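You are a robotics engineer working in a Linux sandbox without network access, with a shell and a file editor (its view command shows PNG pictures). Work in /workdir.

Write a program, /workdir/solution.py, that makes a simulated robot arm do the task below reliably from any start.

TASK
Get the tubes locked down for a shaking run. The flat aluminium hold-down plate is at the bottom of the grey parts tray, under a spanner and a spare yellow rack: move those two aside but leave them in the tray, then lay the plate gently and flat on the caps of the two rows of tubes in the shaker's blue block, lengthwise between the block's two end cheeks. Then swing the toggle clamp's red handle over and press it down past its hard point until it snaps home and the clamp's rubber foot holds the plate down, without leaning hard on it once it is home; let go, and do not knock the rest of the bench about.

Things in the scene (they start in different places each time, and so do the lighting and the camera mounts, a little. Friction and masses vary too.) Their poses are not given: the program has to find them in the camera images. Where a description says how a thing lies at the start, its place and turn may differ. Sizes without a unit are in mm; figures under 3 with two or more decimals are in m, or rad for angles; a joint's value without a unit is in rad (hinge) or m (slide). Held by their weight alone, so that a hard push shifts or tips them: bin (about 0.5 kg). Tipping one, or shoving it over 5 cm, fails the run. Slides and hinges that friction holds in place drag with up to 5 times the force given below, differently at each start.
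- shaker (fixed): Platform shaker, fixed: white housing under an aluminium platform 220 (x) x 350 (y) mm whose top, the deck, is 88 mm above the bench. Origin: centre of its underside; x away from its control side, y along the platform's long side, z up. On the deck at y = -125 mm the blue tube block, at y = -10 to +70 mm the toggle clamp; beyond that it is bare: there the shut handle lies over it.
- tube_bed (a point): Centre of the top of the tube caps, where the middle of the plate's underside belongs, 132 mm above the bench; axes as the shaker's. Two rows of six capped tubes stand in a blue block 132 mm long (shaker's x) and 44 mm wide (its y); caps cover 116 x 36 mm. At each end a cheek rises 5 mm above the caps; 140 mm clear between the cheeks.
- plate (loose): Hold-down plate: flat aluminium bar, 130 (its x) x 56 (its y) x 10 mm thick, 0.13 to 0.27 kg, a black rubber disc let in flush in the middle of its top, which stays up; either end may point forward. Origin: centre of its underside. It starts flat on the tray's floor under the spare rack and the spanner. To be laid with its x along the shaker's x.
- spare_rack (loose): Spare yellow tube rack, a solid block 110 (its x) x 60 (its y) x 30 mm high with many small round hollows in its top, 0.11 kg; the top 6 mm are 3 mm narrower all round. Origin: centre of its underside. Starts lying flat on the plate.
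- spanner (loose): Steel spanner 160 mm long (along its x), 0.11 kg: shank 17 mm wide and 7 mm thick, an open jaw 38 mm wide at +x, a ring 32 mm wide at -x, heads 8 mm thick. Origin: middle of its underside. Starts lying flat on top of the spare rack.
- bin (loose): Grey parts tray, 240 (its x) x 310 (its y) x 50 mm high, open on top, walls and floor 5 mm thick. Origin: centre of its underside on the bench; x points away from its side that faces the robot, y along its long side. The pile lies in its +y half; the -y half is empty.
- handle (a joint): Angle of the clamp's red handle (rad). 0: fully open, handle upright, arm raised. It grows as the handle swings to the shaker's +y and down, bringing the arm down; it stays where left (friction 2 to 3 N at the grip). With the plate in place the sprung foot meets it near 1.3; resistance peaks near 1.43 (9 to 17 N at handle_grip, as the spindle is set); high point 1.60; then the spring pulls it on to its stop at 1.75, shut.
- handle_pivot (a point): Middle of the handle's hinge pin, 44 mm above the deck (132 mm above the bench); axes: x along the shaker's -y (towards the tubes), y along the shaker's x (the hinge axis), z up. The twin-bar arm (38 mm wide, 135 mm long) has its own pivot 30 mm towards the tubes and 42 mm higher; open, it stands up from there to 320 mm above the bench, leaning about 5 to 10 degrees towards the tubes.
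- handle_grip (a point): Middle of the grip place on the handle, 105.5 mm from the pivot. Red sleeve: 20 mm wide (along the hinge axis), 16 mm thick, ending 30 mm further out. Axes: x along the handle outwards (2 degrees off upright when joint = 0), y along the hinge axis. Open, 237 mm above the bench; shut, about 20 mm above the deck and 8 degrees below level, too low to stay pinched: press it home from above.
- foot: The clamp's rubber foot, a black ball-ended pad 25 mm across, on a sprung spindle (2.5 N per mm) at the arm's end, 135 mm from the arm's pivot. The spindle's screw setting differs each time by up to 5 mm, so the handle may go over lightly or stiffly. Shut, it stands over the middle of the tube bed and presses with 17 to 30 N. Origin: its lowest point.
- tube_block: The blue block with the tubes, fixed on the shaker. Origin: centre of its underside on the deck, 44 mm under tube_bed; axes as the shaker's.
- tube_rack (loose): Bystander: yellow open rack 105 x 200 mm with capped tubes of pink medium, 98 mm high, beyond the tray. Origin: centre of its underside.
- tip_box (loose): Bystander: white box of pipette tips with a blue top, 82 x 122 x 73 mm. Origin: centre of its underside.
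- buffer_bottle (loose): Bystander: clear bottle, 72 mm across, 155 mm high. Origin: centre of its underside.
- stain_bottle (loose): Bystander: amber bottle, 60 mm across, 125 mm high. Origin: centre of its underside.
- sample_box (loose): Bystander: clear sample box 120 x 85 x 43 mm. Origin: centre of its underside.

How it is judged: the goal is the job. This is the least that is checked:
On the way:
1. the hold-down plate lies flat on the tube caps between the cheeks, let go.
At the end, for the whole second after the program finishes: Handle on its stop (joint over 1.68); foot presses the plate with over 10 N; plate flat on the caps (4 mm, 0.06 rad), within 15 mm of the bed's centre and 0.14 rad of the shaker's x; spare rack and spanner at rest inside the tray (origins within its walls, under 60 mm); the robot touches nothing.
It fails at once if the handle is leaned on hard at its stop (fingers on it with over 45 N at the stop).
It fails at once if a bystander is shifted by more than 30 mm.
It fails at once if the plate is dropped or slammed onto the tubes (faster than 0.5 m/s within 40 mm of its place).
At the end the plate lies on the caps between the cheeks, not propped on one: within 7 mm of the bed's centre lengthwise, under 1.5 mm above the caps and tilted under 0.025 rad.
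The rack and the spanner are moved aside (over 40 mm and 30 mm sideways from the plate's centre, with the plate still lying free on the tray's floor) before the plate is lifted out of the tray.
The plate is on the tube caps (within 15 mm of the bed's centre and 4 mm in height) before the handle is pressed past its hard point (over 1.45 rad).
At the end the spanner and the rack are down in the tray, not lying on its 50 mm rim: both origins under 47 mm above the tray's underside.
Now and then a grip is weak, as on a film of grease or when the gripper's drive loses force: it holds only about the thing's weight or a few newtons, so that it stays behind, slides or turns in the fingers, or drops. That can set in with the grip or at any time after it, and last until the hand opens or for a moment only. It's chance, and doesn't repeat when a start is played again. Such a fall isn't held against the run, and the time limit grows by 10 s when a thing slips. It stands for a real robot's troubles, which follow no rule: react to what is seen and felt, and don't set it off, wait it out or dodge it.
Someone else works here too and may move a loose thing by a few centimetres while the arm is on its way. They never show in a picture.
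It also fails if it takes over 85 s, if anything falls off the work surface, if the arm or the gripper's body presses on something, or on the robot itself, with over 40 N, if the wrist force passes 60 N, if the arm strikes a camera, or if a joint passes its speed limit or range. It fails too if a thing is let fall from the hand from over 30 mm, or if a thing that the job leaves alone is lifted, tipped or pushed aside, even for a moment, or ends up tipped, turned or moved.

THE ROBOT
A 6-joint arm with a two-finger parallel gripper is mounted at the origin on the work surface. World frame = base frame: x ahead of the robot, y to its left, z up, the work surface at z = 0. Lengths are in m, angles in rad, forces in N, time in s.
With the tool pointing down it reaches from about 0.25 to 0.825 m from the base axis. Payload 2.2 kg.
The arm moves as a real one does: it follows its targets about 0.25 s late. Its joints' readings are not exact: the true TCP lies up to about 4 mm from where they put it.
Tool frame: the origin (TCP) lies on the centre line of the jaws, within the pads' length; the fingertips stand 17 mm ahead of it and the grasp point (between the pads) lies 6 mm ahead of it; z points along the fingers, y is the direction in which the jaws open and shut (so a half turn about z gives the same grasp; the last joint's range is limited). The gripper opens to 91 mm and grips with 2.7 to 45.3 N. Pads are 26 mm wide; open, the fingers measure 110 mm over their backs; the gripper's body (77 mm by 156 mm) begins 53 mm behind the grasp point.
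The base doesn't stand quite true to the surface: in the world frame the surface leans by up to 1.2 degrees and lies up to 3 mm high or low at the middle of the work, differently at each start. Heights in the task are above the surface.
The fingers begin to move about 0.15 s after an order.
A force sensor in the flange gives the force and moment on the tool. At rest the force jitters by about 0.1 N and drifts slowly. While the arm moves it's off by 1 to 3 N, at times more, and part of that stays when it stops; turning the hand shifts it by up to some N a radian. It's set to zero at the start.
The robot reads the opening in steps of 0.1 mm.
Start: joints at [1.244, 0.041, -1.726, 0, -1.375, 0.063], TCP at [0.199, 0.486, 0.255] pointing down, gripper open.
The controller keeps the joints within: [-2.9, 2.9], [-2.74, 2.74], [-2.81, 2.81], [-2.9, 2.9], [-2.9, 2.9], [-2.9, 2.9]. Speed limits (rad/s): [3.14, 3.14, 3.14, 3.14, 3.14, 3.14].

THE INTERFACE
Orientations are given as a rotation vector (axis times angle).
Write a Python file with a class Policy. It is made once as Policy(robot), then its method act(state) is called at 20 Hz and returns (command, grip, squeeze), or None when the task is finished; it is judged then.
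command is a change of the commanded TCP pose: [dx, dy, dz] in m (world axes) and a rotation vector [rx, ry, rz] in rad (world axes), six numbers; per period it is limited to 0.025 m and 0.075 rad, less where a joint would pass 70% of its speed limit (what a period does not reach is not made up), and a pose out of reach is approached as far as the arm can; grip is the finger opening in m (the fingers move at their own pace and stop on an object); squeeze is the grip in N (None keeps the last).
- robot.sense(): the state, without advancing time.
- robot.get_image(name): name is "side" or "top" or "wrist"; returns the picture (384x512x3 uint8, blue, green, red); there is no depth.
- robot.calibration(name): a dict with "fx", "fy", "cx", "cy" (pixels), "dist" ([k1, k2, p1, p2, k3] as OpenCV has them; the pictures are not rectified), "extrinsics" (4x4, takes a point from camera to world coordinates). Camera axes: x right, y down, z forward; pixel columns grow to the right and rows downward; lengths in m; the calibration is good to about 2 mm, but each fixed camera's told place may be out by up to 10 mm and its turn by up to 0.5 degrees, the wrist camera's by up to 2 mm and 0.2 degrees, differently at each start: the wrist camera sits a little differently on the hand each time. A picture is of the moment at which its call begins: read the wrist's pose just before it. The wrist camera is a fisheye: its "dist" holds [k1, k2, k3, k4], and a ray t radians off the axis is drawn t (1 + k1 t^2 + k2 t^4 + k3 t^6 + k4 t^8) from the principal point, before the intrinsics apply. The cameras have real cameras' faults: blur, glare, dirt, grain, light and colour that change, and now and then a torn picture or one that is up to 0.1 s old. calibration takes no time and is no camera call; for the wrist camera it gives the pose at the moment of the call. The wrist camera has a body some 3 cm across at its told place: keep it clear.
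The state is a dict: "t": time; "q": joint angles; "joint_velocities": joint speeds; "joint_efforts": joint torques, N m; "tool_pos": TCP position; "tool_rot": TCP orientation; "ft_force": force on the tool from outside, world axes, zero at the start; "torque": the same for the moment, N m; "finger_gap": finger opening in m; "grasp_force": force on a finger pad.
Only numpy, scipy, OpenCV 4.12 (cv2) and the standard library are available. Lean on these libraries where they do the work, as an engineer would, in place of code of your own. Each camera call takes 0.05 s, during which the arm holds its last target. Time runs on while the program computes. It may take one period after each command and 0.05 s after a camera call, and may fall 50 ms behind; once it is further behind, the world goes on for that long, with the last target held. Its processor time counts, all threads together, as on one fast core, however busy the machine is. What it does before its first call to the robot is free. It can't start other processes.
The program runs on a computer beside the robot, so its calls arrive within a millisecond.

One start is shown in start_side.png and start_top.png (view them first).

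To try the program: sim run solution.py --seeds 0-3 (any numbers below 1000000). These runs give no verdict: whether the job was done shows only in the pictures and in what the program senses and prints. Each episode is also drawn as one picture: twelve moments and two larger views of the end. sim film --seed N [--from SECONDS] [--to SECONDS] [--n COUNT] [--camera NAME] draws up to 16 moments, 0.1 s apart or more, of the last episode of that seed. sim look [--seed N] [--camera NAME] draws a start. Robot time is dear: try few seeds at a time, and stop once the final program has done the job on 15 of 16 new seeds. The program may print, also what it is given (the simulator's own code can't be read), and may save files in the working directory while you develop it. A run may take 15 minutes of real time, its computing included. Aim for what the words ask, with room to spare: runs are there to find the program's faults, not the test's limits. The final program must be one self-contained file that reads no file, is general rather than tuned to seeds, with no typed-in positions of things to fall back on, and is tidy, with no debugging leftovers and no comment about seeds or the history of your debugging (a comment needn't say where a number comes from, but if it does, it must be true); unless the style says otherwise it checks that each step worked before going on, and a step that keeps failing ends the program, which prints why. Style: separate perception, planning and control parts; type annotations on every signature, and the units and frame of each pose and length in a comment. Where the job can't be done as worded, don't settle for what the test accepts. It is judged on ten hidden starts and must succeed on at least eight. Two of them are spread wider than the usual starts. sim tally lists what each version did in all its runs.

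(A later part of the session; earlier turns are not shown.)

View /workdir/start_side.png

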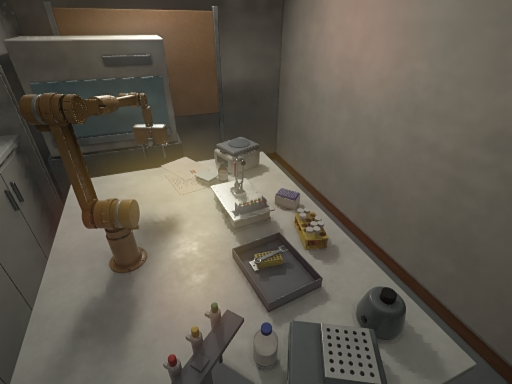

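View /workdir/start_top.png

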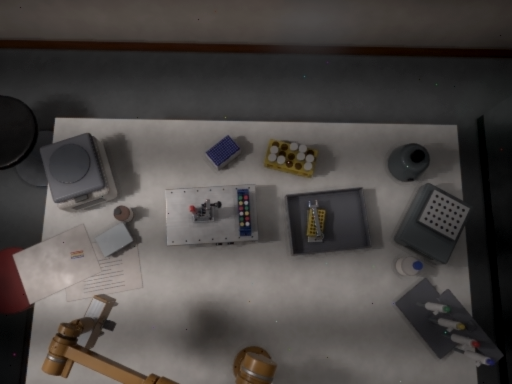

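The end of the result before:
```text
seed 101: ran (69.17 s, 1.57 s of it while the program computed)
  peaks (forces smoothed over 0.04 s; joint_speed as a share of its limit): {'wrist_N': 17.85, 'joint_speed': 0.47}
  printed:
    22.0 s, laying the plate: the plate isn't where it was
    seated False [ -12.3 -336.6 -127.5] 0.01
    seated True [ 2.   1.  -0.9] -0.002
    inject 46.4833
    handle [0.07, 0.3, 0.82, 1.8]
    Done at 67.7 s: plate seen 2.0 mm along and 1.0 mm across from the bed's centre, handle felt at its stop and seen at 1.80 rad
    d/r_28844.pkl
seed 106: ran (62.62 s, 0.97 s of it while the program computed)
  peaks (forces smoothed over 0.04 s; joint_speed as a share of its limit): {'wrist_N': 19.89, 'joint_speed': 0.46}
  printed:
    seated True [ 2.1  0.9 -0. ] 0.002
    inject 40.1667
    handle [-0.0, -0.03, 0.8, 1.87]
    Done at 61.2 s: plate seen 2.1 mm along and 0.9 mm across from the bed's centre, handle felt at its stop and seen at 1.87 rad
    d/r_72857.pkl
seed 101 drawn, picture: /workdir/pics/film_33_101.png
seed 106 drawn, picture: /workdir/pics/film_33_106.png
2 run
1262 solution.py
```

```bash
cd /workdir; sim run solution.py --seeds 2000-2015 | grep -v drawn
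```

```bash
cd /workdir; python3 - <<'E'
import ast,re,collections
s=open('solution.py').read();t=ast.parse(s)
names=collections.Counter(re.findall(r'\w+',s))
for n in ast.walk(t):
    if isinstance(n,ast.FunctionDef):
        if n.returns is None or any(a.annotation is None and a.arg!='self' for a in n.args.args): print('annot',n.name)
        if names[n.name]<2: print('unused',n.name)
for n in t.body:
    if isinstance(n,ast.Assign):
        for x in ast.walk(n.targets[0]):
            if isinstance(x,ast.Name) and names[x.id]<2: print('unused',x.id)
E
wc -l p*.py; cat p1_head.py p2_perc.py | sed -n 85,480p
```

```text
seed 2000: ran (54.65 s, 0.85 s of it while the program computed)
  peaks (forces smoothed over 0.04 s; joint_speed as a share of its limit): {'wrist_N': 15.93, 'joint_speed': 0.47}
  printed:
    Done at 53.2 s: plate seen 1.1 mm along and 0.9 mm across from the bed's centre, handle felt at its stop and seen at 1.87 rad
seed 2001: ran (63.33 s, 1.38 s of it while the program computed)
  peaks (forces smoothed over 0.04 s; joint_speed as a share of its limit): {'wrist_N': 15.82, 'joint_speed': 0.49}
  printed:
    11.3 s, clearing the plate: the grip on the spare rack has gone weak
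    Done at 61.9 s: plate seen 1.5 mm along and 0.2 mm across from the bed's centre, handle felt at its stop and seen at 1.85 rad
seed 2002: ran (58.13 s, 0.88 s of it while the program computed)
  peaks (forces smoothed over 0.04 s; joint_speed as a share of its limit): {'wrist_N': 17.29, 'joint_speed': 0.44}
  printed:
    Done at 56.7 s: plate seen -0.1 mm along and 0.5 mm across from the bed's centre, handle felt at its stop and seen at 1.87 rad
seed 2003: ran (53.73 s, 0.72 s of it while the program computed)
  peaks (forces smoothed over 0.04 s; joint_speed as a share of its limit): {'wrist_N': 11.38, 'joint_speed': 0.49}
  printed:
    Done at 52.3 s: plate seen 1.0 mm along and 0.8 mm across from the bed's centre, handle felt at its stop and seen at 1.87 rad
seed 2004: ran (54.38 s, 0.88 s of it while the program computed)
  peaks (forces smoothed over 0.04 s; joint_speed as a share of its limit): {'wrist_N': 20.08, 'joint_speed': 0.47}
  printed:
    Done at 53.0 s: plate seen 1.4 mm along and 0.8 mm across from the bed's centre, handle felt at its stop and seen at 1.87 rad
seed 2005: ran (54.96 s, 0.96 s of it while the program computed)
  peaks (forces smoothed over 0.04 s; joint_speed as a share of its limit): {'wrist_N': 15.16, 'joint_speed': 0.48}
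  printed:
    Done at 53.6 s: plate seen 2.0 mm along and 0.2 mm across from the bed's centre, handle felt at its stop and seen at 1.80 rad
seed 2006: ran (54.25 s, 0.95 s of it while the program computed)
  peaks (forces smoothed over 0.04 s; joint_speed as a share of its limit): {'wrist_N': 12.24, 'joint_speed': 0.46}
  printed:
    Done at 52.9 s: plate seen 2.0 mm along and 1.2 mm across from the bed's centre, handle felt at its stop and seen at 1.85 rad
seed 2007: ran (54.58 s, 0.98 s of it while the program computed)
  peaks (forces smoothed over 0.04 s; joint_speed as a share of its limit): {'wrist_N': 12.98, 'joint_speed': 0.47}
  printed:
    Done at 53.1 s: plate seen 1.6 mm along and 0.6 mm across from the bed's centre, handle felt at its stop and seen at 1.77 rad
seed 2008: ran (56.17 s, 1.52 s of it while the program computed)
  peaks (forces smoothed over 0.04 s; joint_speed as a share of its limit): {'wrist_N': 17.27, 'joint_speed': 0.44}
  printed:
    Done at 54.7 s: plate seen 1.5 mm along and 1.1 mm across from the bed's centre, handle felt at its stop and seen at 1.80 rad
seed 2009: ran (63.42 s, 1.32 s of it while the program computed)
  peaks (forces smoothed over 0.04 s; joint_speed as a share of its limit): {'wrist_N': 18.53, 'joint_speed': 0.48}
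  printed:
    11.5 s, clearing the plate: the grip on the spare rack has gone weak
    Done at 62.0 s: plate seen 1.4 mm along and 1.0 mm across from the bed's centre, handle felt at its stop and seen at 1.80 rad
seed 2010: ran (54.88 s, 0.83 s of it while the program computed)
  peaks (forces smoothed over 0.04 s; joint_speed as a share of its limit): {'wrist_N': 14.31, 'joint_speed': 0.47}
  printed:
    Done at 53.5 s: plate seen 1.7 mm along and 1.3 mm across from the bed's centre, handle felt at its stop and seen at 1.80 rad
seed 2011: ran (55.06 s, 0.81 s of it while the program computed)
  peaks (forces smoothed over 0.04 s; joint_speed as a share of its limit): {'wrist_N': 13.09, 'joint_speed': 0.46}
  printed:
    Done at 53.7 s: plate seen 1.4 mm along and 0.9 mm across from the bed's centre, handle felt at its stop and seen at 1.82 rad
seed 2012: ran (63.76 s, 1.51 s of it while the program computed)
  peaks (forces smoothed over 0.04 s; joint_speed as a share of its limit): {'wrist_N': 18.99, 'joint_speed': 0.48}
  printed:
    11.8 s, clearing the plate: the grip on the spare rack has gone weak
    Done at 62.4 s: plate seen 2.2 mm along and 1.2 mm across from the bed's centre, handle felt at its stop and seen at 1.82 rad
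seed 2013: ran (54.93 s, 0.93 s of it while the program computed)
  peaks (forces smoothed over 0.04 s; joint_speed as a share of its limit): {'wrist_N': 18.7, 'joint_speed': 0.49}
  printed:
    Done at 53.5 s: plate seen 1.5 mm along and 0.4 mm across from the bed's centre, handle felt at its stop and seen at 1.87 rad
seed 2014: ran (54.1 s, 1.0 s of it while the program computed)
  peaks (forces smoothed over 0.04 s; joint_speed as a share of its limit): {'wrist_N': 12.54, 'joint_speed': 0.46}
  printed:
    Done at 52.7 s: plate seen 0.7 mm along and 0.9 mm across from the bed's centre, handle felt at its stop and seen at 1.82 rad
seed 2015: ran (55.25 s, 0.95 s of it while the program computed)
  peaks (forces smoothed over 0.04 s; joint_speed as a share of its limit): {'wrist_N': 23.49, 'joint_speed': 0.48}
  printed:
    Done at 53.9 s: plate seen 2.1 mm along and 0.5 mm across from the bed's centre, handle felt at its stop and seen at 1.87 rad
16 run
```

```text
unused __mul__
unused act
  127 p1_head.py
  350 p2_perc.py
  208 p3_plan.py
  577 p4_ctl.py
 1262 total
# Sizes of the things (m). Each thing's frame has its origin in the middle of its top face, with the
# axes of the task's description; the tray's lies at the height of its rim.
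TRAY_SIZE = np.array([0.240, 0.310, 0.050])
TRAY_WALL = 0.005
PLATE_SIZE = np.array([0.130, 0.056, 0.010])
DISC_RADIUS = 0.015
RACK_SIZE = np.array([0.110, 0.060, 0.030])
SPANNER_SIZE = np.array([0.160, 0.038, 0.007])
SHANK_WIDTH = 0.017
BLOCK_SIZE = np.array([0.132, 0.044, 0.044])
BED_HEIGHT = 0.132  # top of the caps above the bench
CHEEK_GAP = 0.140
DECK_SIZE = (0.220, 0.350)
DECK_CENTRE = (0.0, 0.125, -0.044)  # bed frame

# The clamp, in the bed's frame (m) and in joint angles (rad).
PIVOT = np.array([0.0, 0.165, 0.0])
GRIP_ALONG = 0.105  # pivot to grip place, along the handle
SLEEVE_OFFSET = 0.010  # pivot to the sleeve's centre line, across the handle
SLEEVE_SPAN = (0.055, 0.135)  # along the handle
SLEEVE_WIDTH, SLEEVE_THICKNESS = 0.020, 0.016
HANDLE_LEAN = -0.035  # from upright, at joint angle 0
HANDLE_HIGH_POINT, HANDLE_STOP = 1.60, 1.75

# The gripper (m, tool frame).
MAX_OPENING = 0.091
TIP_AHEAD = 0.017
PAD_AHEAD = 0.006
PAD_HALF_WIDTH = 0.013
FINGER_THICKNESS = 0.010
BODY_EDGE = np.array([0.0205, 0.084, -0.065])  # corner of the body nearest to the fingers and camera


def handle_point(joint: float, along: Any, across: Any = 0.0) -> Array:
    """Points of the handle (m, bed frame) at a joint angle (rad).

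    along is measured from the pivot, across from the sleeve's centre line towards its underside (m).
    """
    s, c = np.sin(joint + HANDLE_LEAN), np.cos(joint + HANDLE_LEAN)
    return (PIVOT + np.multiply.outer(along, [0.0, s, c])
            + np.multiply.outer(SLEEVE_OFFSET + np.asarray(across), [0.0, c, -s]))


# ======================================================================================
# Perception
# ======================================================================================

MIN_AGREEMENT = 0.35
WORKSPACE = Pose.level([0.54, 0.0, 0.0], 0.0)  # middle of the arm's reach on the bench
WORKSPACE_REACH = (0.29, 0.55)  # m along its x and y


class View:
    """A picture with the camera pose at which it was taken."""

    def __init__(self, image: Array, calibration: dict, hand: Optional[Pose] = None,
                 opening: float = 0.0) -> None:
        """For the wrist camera, hand is the TCP's pose and opening the finger gap (m)."""
        self.calibration = calibration
        extrinsics = np.asarray(calibration["extrinsics"])
        self.camera = Pose(extrinsics[:3, 3], Rotation.from_matrix(extrinsics[:3, :3]))
        self.fisheye = len(calibration["dist"]) == 4
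        self.clear = np.ones(image.shape[:2], np.uint8)  # 0 where the gripper is in the way
        if hand is not None:
            self._mask_gripper(hand, opening)
        self.image = self._balanced(image)

    def project(self, points: Array) -> Array:
        """Pixel positions (column, row) of world points (m)."""
        c = self.calibration
        q = self.camera.to_local(points)
        if self.fisheye:
            radius = np.hypot(q[..., 0], q[..., 1]) + 1e-12
            angle = np.arctan2(radius, q[..., 2])
            scale = angle * np.polyval([*c["dist"][::-1], 1.0], angle * angle) / radius
        else:
            x, y = q[..., 0] / q[..., 2], q[..., 1] / q[..., 2]
            k1, k2, _, _, k3 = c["dist"]
            scale = np.polyval([k3, k2, k1, 1.0], x * x + y * y) / q[..., 2]
        return q[..., :2] * scale[..., None] * [c["fx"], c["fy"]] + [c["cx"], c["cy"]]

    def sample(self, pixels: Array) -> tuple[Array, Array]:
        """Colours at a 2-D array of pixel positions, and whether the scene is visible there."""
        grid = pixels.astype(np.float32)
        colours = cv2.remap(self.image, grid, None, cv2.INTER_LINEAR, borderMode=cv2.BORDER_REPLICATE)
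        return colours, cv2.remap(self.clear, grid, None, cv2.INTER_NEAREST) > 0

    def _mask_gripper(self, hand: Pose, opening: float) -> None:
        """Mark the pixels covered by the gripper's body and by fingers this far apart (m)."""
        edge = np.linspace(BODY_EDGE * [1, -1, 1], BODY_EDGE, 15)
        outline = self.project(hand.to_parent(edge))
        rows, columns = self.clear.shape
        body = np.vstack([[0, rows], outline[np.argsort(outline[:, 0])], [columns, rows]])
        cv2.fillPoly(self.clear, [np.int32(body.round())], 0)
        for side in (-1, 1):
            corners = [(x, side * (opening / 2 + y), z)
                       for x in (-PAD_HALF_WIDTH, PAD_HALF_WIDTH + 0.002)
                       for y in (-0.002, FINGER_THICKNESS + 0.002)
                       for z in (BODY_EDGE[2], TIP_AHEAD + 0.002)]
            hull = cv2.convexHull(np.int32(self.project(hand.to_parent(corners)).round()))
            cv2.fillConvexPoly(self.clear, hull, 0)

    def _balanced(self, image: Array) -> Array:
        """The picture scaled so that the bench, the brightest large area, is white at level 1."""
        image = cv2.GaussianBlur(image.astype(np.float32), (0, 0), 0.6)
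        middle = np.s_[80:300:4, 120:400:4]
        colours = image[middle][self.clear[middle] > 0]
        level = colours.sum(axis=1)
        low, high = np.percentile(level, [55, 90])
        white = np.median(colours[(level >= low) & (level <= high)], axis=0)
        return image / np.maximum(white, 1.0).astype(np.float32)


def yellowness(bgr: Array) -> Array:
    """0 for grey to 1 for clearly yellow."""
    low = np.minimum(bgr[..., 1], bgr[..., 2])
    return np.clip(4.0 * (low - bgr[..., 0]) / (low + 0.1), 0, 1)


def blueness(bgr: Array) -> Array:
    """0 for grey to 1 for clearly blue."""
    return np.clip(4.0 * (bgr[..., 0] - bgr[..., 2]) / (bgr[..., 0] + 0.1), 0, 1)


def redness(bgr: Array) -> Array:
    """0 for grey or orange to 1 for clearly red."""
    blue, green, red = bgr[..., 0], bgr[..., 1], bgr[..., 2]
    return np.clip(3.0 * (red - green - np.abs(green - blue)) / (red + 0.1), 0, 1)


def motley(bgr: Array) -> Array:
    """0 to 1: clear colour, however washed out, where red, green and blue lie close together."""
    high = bgr.max(axis=-1)
    window = np.ones((11, 11), np.uint8)
    blue, green, red = np.moveaxis(bgr / (high[..., None] + 0.1), -1, 0)
    excesses = (red - np.maximum(green, blue), green - np.maximum(red, blue), blue - red)
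    mixture = np.min([cv2.dilate(excess, window) for excess in excesses], axis=0)
    saturation = (high - bgr.min(axis=-1)) / (high + 0.1)
    nearby = cv2.dilate(cv2.blur(saturation, (3, 3)), window)
    return np.clip(saturation / np.clip(0.8 * nearby, 0.12, 0.35), 0, 1) * np.clip(mixture / 0.08, 0, 1)


def darkness(bgr: Array) -> Array:
    """Rises by 1 each time the brightness falls to about a third."""
    return -np.log(bgr.mean(axis=-1) + 0.05)


def polyline(corners: Sequence[Sequence[float]], step: float = 0.003) -> Array:
    """Edge points (x, y, normal x, normal y) along lines through corners (m, a thing's frame)."""
    parts = []
    for a, b in zip(np.array(corners[:-1]), np.array(corners[1:])):
        length = np.linalg.norm(b - a)
        count = max(int(length / step), 1)
        points = a + np.outer((np.arange(count) + 0.5) / count, b - a)
        parts.append(np.hstack([points, np.tile([b[1] - a[1], a[0] - b[0]] / length, (count, 1))]))
    return np.vstack(parts)


def rectangle(length: float, width: float, step: float = 0.003) -> Array:
    """Edge points of a centred rectangle (m, a thing's frame)."""
    x, y = length / 2, width / 2
    return polyline([(-x, -y), (x, -y), (x, y), (-x, y), (-x, -y)], step)


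def circles(centres: Sequence[Sequence[float]], radius: float, count: int) -> Array:
    """count edge points on each of some circles (m, a thing's frame)."""
    angles = np.linspace(0, 2 * np.pi, count, endpoint=False)
    normals = np.column_stack([np.cos(angles), np.sin(angles)])
    return np.vstack([np.hstack([centre + radius * normals, normals]) for centre in np.array(centres)])


def on_face(pose: Pose, edges: Array) -> Array:
    """World points (m) of edge points that lie in the x-y plane of pose."""
    return pose.to_parent(np.column_stack([edges[:, :2], np.zeros(len(edges))]))


def beside(edges: Array, distance: float) -> Array:
    """Points (x, y) a distance (m) along the normals from edge points."""
    return edges[:, :2] + distance * edges[:, 2:]


@dataclass(frozen=True)
class Shape:
    """How a thing's top face looks: its edges, and where it has more of a tint than around it."""
    edges: Array  # rows of x, y (m, the thing's frame) and the unit normal
    tint: Callable[[Array], Array]
    tinted: Array  # x, y (m, the thing's frame)
    untinted: Array  # x, y (m, the thing's frame)
    tint_weight: float
    period: float = np.pi  # turn after which it looks the same (rad)
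    outline: int = 0  # this many of the first edges have a side wall under them
    wall: float = 0.0  # height of that wall (m)
    least_score: float = 0.45  # a search that scores less hasn't found it


def _shapes() -> tuple[Shape, ...]:
    """The tray, shaker (in the bed's frame), tube bed, rack, spanner and plate; lengths in m."""
    rim = rectangle(*TRAY_SIZE[:2], step=0.008)
    tray = Shape(rim, darkness, np.vstack([beside(rim, -0.010), beside(rim, -0.030)]),
                 beside(rim, 0.010), 0.5)

    sides = rectangle(0.165, BLOCK_SIZE[1], step=0.005)
    deck = rectangle(*DECK_SIZE, step=0.010) + [*DECK_CENTRE[:2], 0.0, 0.0]
    shaker = Shape(np.vstack([sides, deck]), motley,
                   np.vstack([beside(sides, -0.008), beside(sides, -0.018)]),
                   np.vstack([beside(sides, 0.012), beside(sides, 0.025)]), 1.5, period=2 * np.pi)

    cap_centres = [(x, y) for x in np.linspace(-0.05, 0.05, 6) for y in (-0.01, 0.01)]
    between = [(x, y) for x in np.linspace(-0.06, 0.06, 7) for y in (-0.002, 0.0, 0.002)]
    bed = Shape(circles(cap_centres, 0.008, 16), blueness, np.array(between),
                circles(cap_centres, 0.004, 4)[:, :2], 0.3)

    hollows = [(x, y) for x in np.linspace(-0.0425, 0.0425, 7) for y in (-0.0175, 0.0175)]
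    outline = rectangle(*(RACK_SIZE[:2] - 0.003))
    rack = Shape(np.vstack([outline, circles(hollows, 0.004, 8)]), yellowness,
                 beside(outline, -0.004), beside(outline, 0.008), 0.7, outline=len(outline), wall=RACK_SIZE[2])

    half = SHANK_WIDTH / 2 - 0.0003  # its edges are rounded
    side = np.vstack([polyline([(-0.048, -half), (0.049, -half)], step=0.006),
                      polyline([(0.0495, -half), (0.0495, -0.0183), (0.079, -0.0183), (0.079, -0.011),
                                (0.061, -0.011), (0.061, 0.0)], step=0.0025)])
    ring = np.vstack([circles([(-0.064, 0.0)], 0.0157, 36), circles([(-0.064, 0.0)], 0.0105, 16)])
    steel = np.vstack([side, side * [1, -1, 1, -1], ring[ring[:, 2] < 0.8]])
    spanner = Shape(steel, yellowness, np.empty((0, 2)), polyline([(-0.045, 0.0), (0.045, 0.0)])[:, :2], 0.2,
                    period=2 * np.pi, least_score=0.3)

    disc = circles([(0.0, 0.0)], DISC_RADIUS, 40)
    outline = rectangle(*PLATE_SIZE[:2], step=0.004)
    plate = Shape(np.vstack([outline, disc, circles([(-0.055, 0.0), (0.055, 0.0)], 0.0035, 12)]), darkness,
                  beside(disc, -0.005), beside(disc, 0.005), 0.3, outline=len(outline), wall=PLATE_SIZE[2])
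    return tray, shaker, bed, rack, spanner, plate


TRAY, SHAKER, BED, RACK, SPANNER, PLATE = _shapes()


@dataclass(frozen=True)
class Match:
    """Where a shape fits a picture (world frame), and how well."""
    pose: Pose
    score: float


def search(view: View, shape: Shape, around: Pose, reach: Sequence[float], cell: float,
           turn: float = np.pi) -> Match:
    """Best place of a shape in the x-y plane of around, by correlating edge directions and tint.

    It is sought within reach (m along x and y) of the origin and within turn (rad) of the x axis,
    on a grid of the given cell size (m).
    """
    radius = np.linalg.norm(np.vstack([shape.edges[:, :2], shape.tinted, shape.untinted]), axis=1).max()
    margin = int(radius / cell) + 2
    nx, ny = (int(r / cell) for r in reach)
    xs, ys = np.meshgrid(np.arange(-nx - margin, nx + margin + 1), np.arange(-ny - margin, ny + margin + 1))
    colours, visible = view.sample(view.project(around.to_parent(np.dstack([xs, ys, 0 * xs]) * cell)))
    if not visible.any():
        return Match(around, 0.0)

    # Edge directions as doubled angles, so that neither polarity nor contrast matters.
    tone = np.sqrt(colours + 0.02)
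    gx, gy = cv2.Sobel(tone, -1, 1, 0), cv2.Sobel(tone, -1, 0, 1)
    xx, yy, xy = (gx * gx).sum(axis=2), (gy * gy).sum(axis=2), (gx * gy).sum(axis=2)
    weight = visible / (xx + yy + 4.0 * np.percentile((xx + yy)[visible], 35) + 2e-3)
    tint = shape.tint(colours)
    field = np.dstack([(xx - yy) * weight, 2 * xy * weight, np.where(visible, tint, np.median(tint[visible]))])
    field = cv2.GaussianBlur(field.astype(np.float32), (0, 0), 0.6)

    span = min(turn, shape.period / 2)
    best = Match(around, -np.inf)
    for yaw in np.linspace(-span, span, 2 * int(span * radius / (2 * cell)) + 3):
        spin = np.array([[np.cos(yaw), np.sin(yaw)], [-np.sin(yaw), np.cos(yaw)]])
        doubled = 2 * (np.arctan2(shape.edges[:, 3], shape.edges[:, 2]) + yaw)
        kernel = np.zeros((2 * margin + 1, 2 * margin + 1, 3), np.float32)
        for channel, points, values in ((0, shape.edges, np.cos(doubled)), (1, shape.edges, np.sin(doubled)),
                                        (2, shape.tinted, shape.tint_weight),
                                        (2, shape.untinted, -shape.tint_weight)):
            column, row = (np.rint(points[:, :2] @ spin / cell).astype(int) + margin).T
            np.add.at(kernel, (row, column, channel), values / max(len(points), 1))
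        _, score, _, (column, row) = cv2.minMaxLoc(cv2.matchTemplate(field, kernel, cv2.TM_CCORR))
        if score > best.score:
            best = Match(around * Pose.level([(column - nx) * cell, (row - ny) * cell, 0.0], yaw), score)
    return best


def refine(view: View, shape: Shape, start: Pose, height_doubt: float = 0.005,
           tilt_doubt: Sequence[float] = (0.01, 0.01)) -> Match:
    """Fit a shape's edges to the picture; the score is the share of visible edges that agree.

    The doubts say how far the height (m) and the tilts about x and y (rad) of start may be wrong.
    Overexposure moves every edge towards its darker side; that distance (pixels) is fitted too.
    """
    flat = np.zeros((len(shape.edges), 1))
    points = np.hstack([shape.edges[:, :2], flat])
    tangents = np.hstack([-shape.edges[:, 3:], shape.edges[:, 2:3], flat])
    doubt = np.array([0.02, 0.02, height_doubt, *tilt_doubt, 0.3, 0.5])

    # A side wall that faces the camera makes a double edge, which is left out.
    sight = start.to_local(view.camera.p) - points
    wall_width = shape.wall * (sight[:, :2] * shape.edges[:, 2:]).sum(axis=1) / sight[:, 2]  # m
    single = (wall_width < 0.002) | (np.arange(len(points)) >= shape.outline)

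    def posed(change: Array) -> Pose:
        """start moved by a shift (m) and a rotation vector (rad) in its own frame."""
        return start * Pose(change[:3], Rotation.from_rotvec(change[3:6]))

    change, agreeing = np.zeros(7), 0.0
    for reach in (3.0, 2.0, 1.5, 1.5):  # pixels searched on either side of an edge
        pose = posed(change)
        pixels = view.project(pose.to_parent(points))
        along = view.project(pose.to_parent(points + 1e-4 * tangents)) - pixels
        along /= np.linalg.norm(along, axis=1, keepdims=True)
        across = along[:, ::-1] * [1, -1]
        offsets = np.arange(-reach - 0.75, reach + 0.76, 0.25)
        line = pixels[:, None] + offsets[:, None] * across[:, None]
        samples = [view.sample(line + shift * along[:, None]) for shift in (-0.7, 0.0, 0.7)]
        profile = sum(colours for colours, _ in samples) / 3
        rise = profile[:, 6:] - profile[:, :-6]
        slope = np.linalg.norm(rise, axis=2)
        visible = single & samples[1][1].all(axis=1)
        peak = slope.argmax(axis=1)
        found = visible & (peak > 0) & (peak < slope.shape[1] - 1) & (slope.max(axis=1) > 0.02)
        if found.sum() < 0.2 * len(points):
            return Match(start, 0.0)
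        crest = np.maximum(slope - 0.8 * slope.max(axis=1, keepdims=True), 0)[found]
        seen = pixels[found] + (crest @ offsets[3:-3] / crest.sum(axis=1))[:, None] * across[found]
        brighter = np.sign(rise[found, peak[found]].sum(axis=1))

        def misfit(trial: Array) -> Array:
            """Edge distances (pixels), levelling off for stray edges, then the pull towards start."""
            gap = ((view.project(posed(trial).to_parent(points[found])) - seen) * across[found]).sum(axis=1)
            gap -= trial[6] * brighter
            return np.concatenate([gap / (1 + (gap / 0.5) ** 2) ** 0.25, trial / doubt])

        fit = least_squares(misfit, change, x_scale=doubt, max_nfev=6)
        change = fit.x
        agreeing = (np.abs(fit.fun[:-7]) < 0.6).sum() / visible.sum()
    return Match(posed(change), float(agreeing))


def locate(view: View, shape: Shape, around: Pose, reach: Sequence[float], turn: float = np.pi,
           cell: float = 0.002, height_doubt: float = 0.005,
           tilt_doubt: Sequence[float] = (0.01, 0.01)) -> Optional[Match]:
    """Search for a shape and refine it (arguments as for those steps); None if it isn't there."""
    rough = search(view, shape, around, reach, cell, turn)
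    fine = refine(view, shape, rough.pose, height_doubt, tilt_doubt)
    _, visible = view.sample(view.project(on_face(rough.pose, shape.edges))[None])
    in_sight = max(visible.mean(), 0.6)
    if rough.score < shape.least_score * in_sight or fine.score < MIN_AGREEMENT:
        return None
    return Match(fine.pose, rough.score + fine.score)


def best_pose(matches: Sequence[Optional[Match]]) -> Optional[Pose]:
    """The pose (world frame) of the best of some matches, if there is any."""
    found = [match for match in matches if match is not None]
    return max(found, key=lambda match: match.score).pose if found else None


def survey_bench(view: View) -> tuple[Match, Match]:
    """Rough places of the tube bed and of the tray, sought all over the arm's workspace."""
    middle = BED_HEIGHT - 0.75 * BLOCK_SIZE[2]  # between the deck and the block's top
    shaker = search(view, SHAKER, WORKSPACE.shifted(middle * UP), WORKSPACE_REACH, 0.006, np.pi / 3)
    tray = search(view, TRAY, WORKSPACE.shifted(TRAY_SIZE[2] * UP), WORKSPACE_REACH, 0.008, np.pi / 3)
    return Match(shaker.pose.shifted((BED_HEIGHT - middle) * UP), shaker.score), tray


def find_handle(view: View, clamp: Pose, play: float) -> Optional[tuple[float, float]]:
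    """The joint angle (rad) and the shift along the hinge (m, at most play) at which the sleeve's
    outline covers the most red; None if no red shows. clamp is the bed's frame as it fits the clamp.
    """
    red = np.where(view.clear > 0, redness(view.image), 0.0)
    along, across = np.meshgrid(np.linspace(*SLEEVE_SPAN, 4), np.array([-0.5, 0.5]) * SLEEVE_THICKNESS)
    side = np.array([SLEEVE_WIDTH / 2, 0.0, 0.0])
    trials = [(float(joint), float(shift)) for joint in np.arange(-0.1, HANDLE_STOP + 0.15, 0.025)
              for shift in np.arange(-play, play + 0.0005, 0.001)]
    covered = []
    for joint, shift in trials:
        section = handle_point(joint, along.ravel(), across.ravel()) + [shift, 0.0, 0.0]
        corners = view.project(clamp.to_parent(np.vstack([section - side, section + side])))
        left, top = np.maximum(corners.min(axis=0), 0).astype(int)
        right, bottom = np.maximum(corners.max(axis=0) + 2, 0).astype(int)
        window = np.s_[top:bottom, left:right]
        outline = np.zeros_like(view.clear[window])
        if outline.size:
            hull = cv2.convexHull(np.int32((corners - [left, top]) * 16))
            cv2.fillConvexPoly(outline, hull, 1, shift=4)
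        covered.append(red[window][(outline & view.clear[window]) > 0])
    strong = max(np.percentile(values, 75) if values.size > 30 else 0.0 for values in covered)
    if strong < 0.15:
        return None
    return trials[int(np.argmax([(values - 0.4 * strong).sum() for values in covered]))]
```

```bash
cd /workdir; python3 -c "
import cv2,numpy as np,glob
o=[]
for s in range(2000,2016):
    a=cv2.imread(glob.glob(f'pics/film_*_{s}.png')[0]);w=a[675:,:600][0:230,200:440];t=a[675:,600:][130:360,170:470]
    im=np.hstack([w,t]);cv2.putText(im,str(s),(3,225),0,.6,(0,255,255),2);o.append(im)
cv2.imwrite('m.png',np.vstack([np.hstack(o[i:i+3]+[0*o[0]]*(3-len(o[i:i+3]))) for i in range(0,16,3)]))"; sim tally; sim film --seed 2015 --from 26 --to 52 --n 16 --camera side
```

View /workdir/m.png

```text
version 1, ex0.py: 1 runs, on seeds 0; peak wrist force 0 N, highest fall 0 mm, largest shift of a thing to be left alone 0 mm
version 2, ex1.py: 1 runs, on seeds 0; peak wrist force 1 N, highest fall 0 mm, largest shift of a thing to be left alone 0 mm
version 3, dev.py: 1 runs, on seeds 0; peak wrist force 2 N, highest fall 0 mm, largest shift of a thing to be left alone 0 mm
version 4, dev.py: 1 runs, on seeds 0; peak wrist force 20 N, highest fall 0 mm, largest shift of a thing to be left alone 0 mm
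version 5, dev.py: 4 runs, on seeds 1-2,8,11; peak wrist force 60 N, highest fall 2 mm, largest shift of a thing to be left alone 0 mm
version 6, dev.py: 4 runs, on seeds 1,3-4,11; peak wrist force 19 N, highest fall 0 mm, largest shift of a thing to be left alone 0 mm
version 7, dev.py: 7 runs, on seeds 0-4,8,11; peak wrist force 29 N, highest fall 118 mm, largest shift of a thing to be left alone 0 mm
version 8, dev.py: 4 runs, on seeds 0,5-7; peak wrist force 23 N, highest fall 0 mm, largest shift of a thing to be left alone 0 mm
version 9, dev.py: 8 runs, on seeds 100-107; peak wrist force 23 N, highest fall 1 mm, largest shift of a thing to be left alone 0 mm
version 10, dev.py: 2 runs, on seeds 101,106; peak wrist force 20 N, highest fall 0 mm, largest shift of a thing to be left alone 0 mm
version 11, solution.py as it stands: 16 runs, on seeds 2000-2015; peak wrist force 24 N, highest fall 0 mm, largest shift of a thing to be left alone 0 mm
picture: /workdir/pics/part_3_2015.png
```

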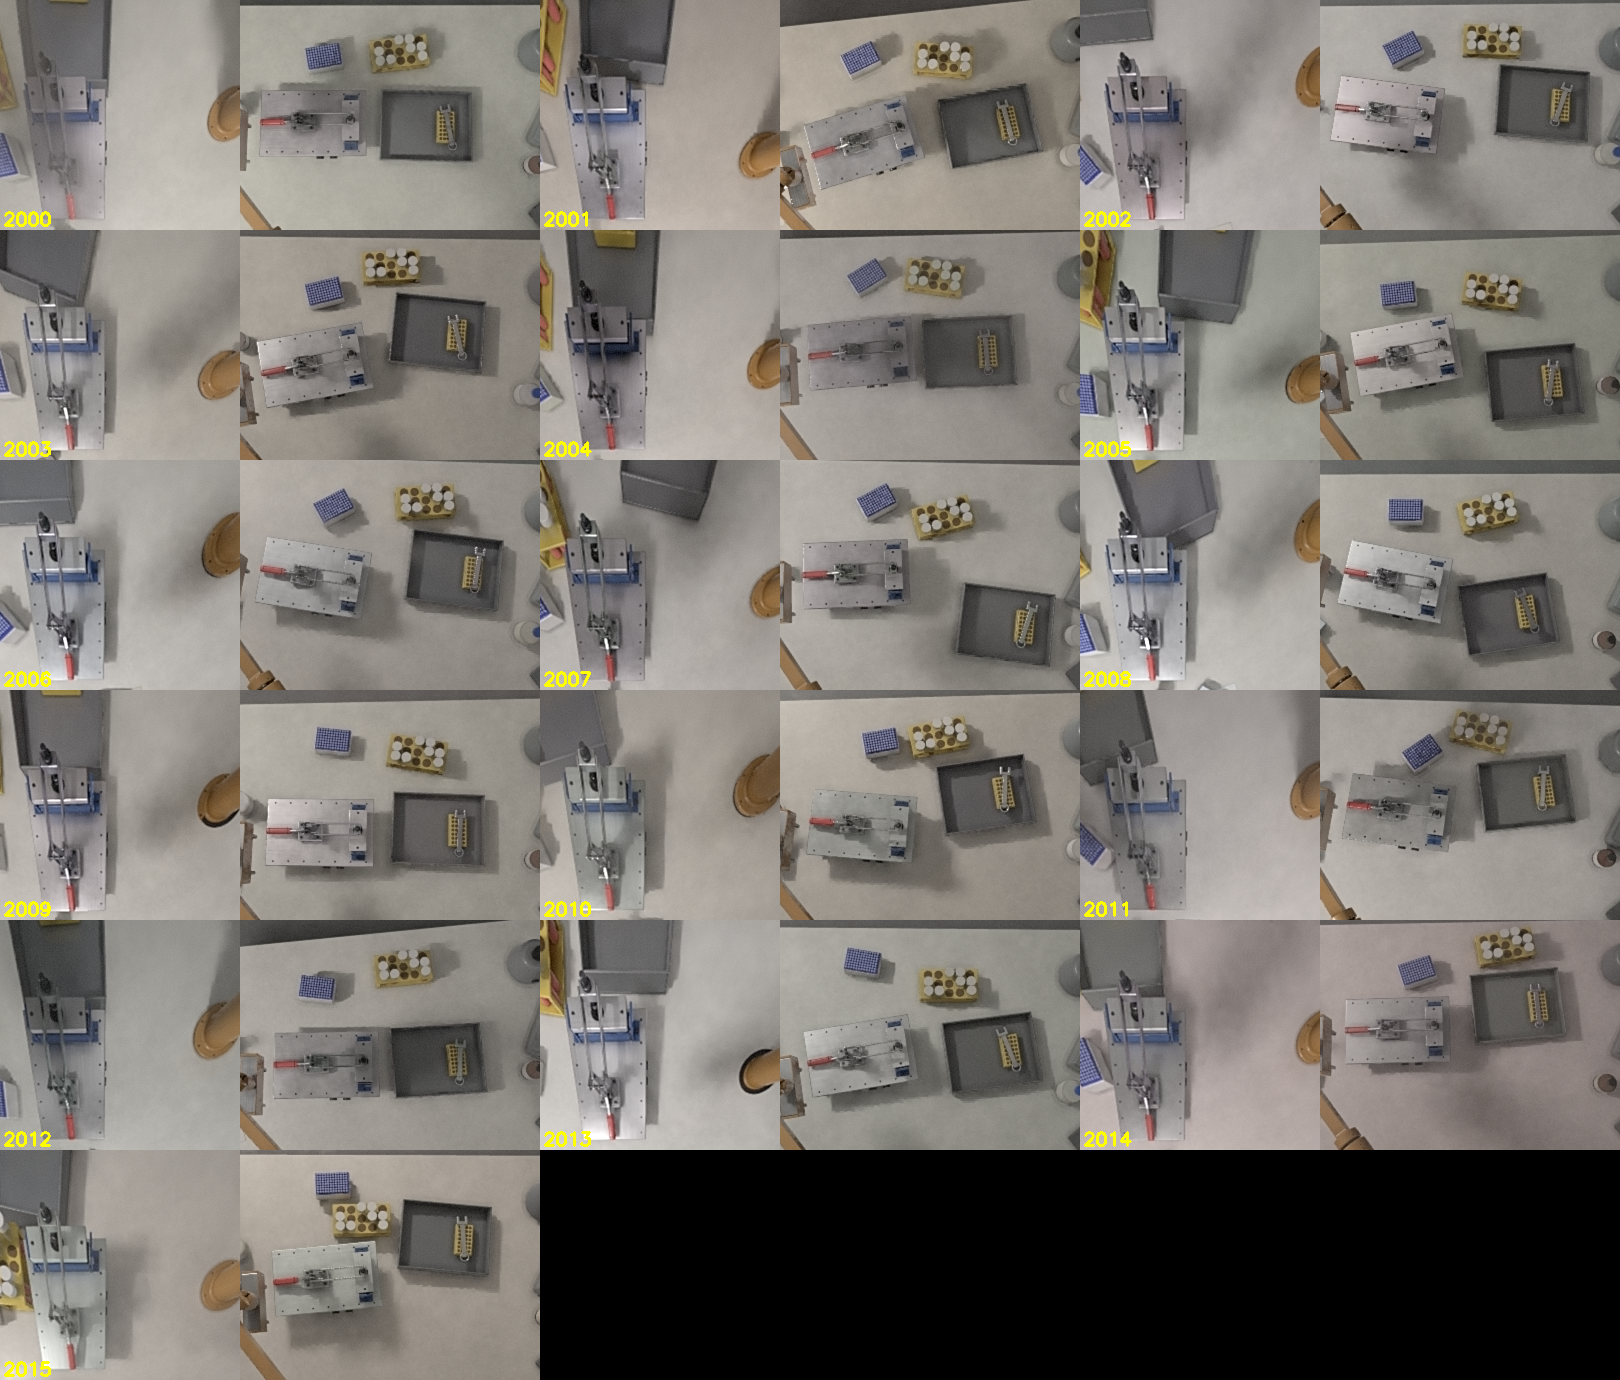

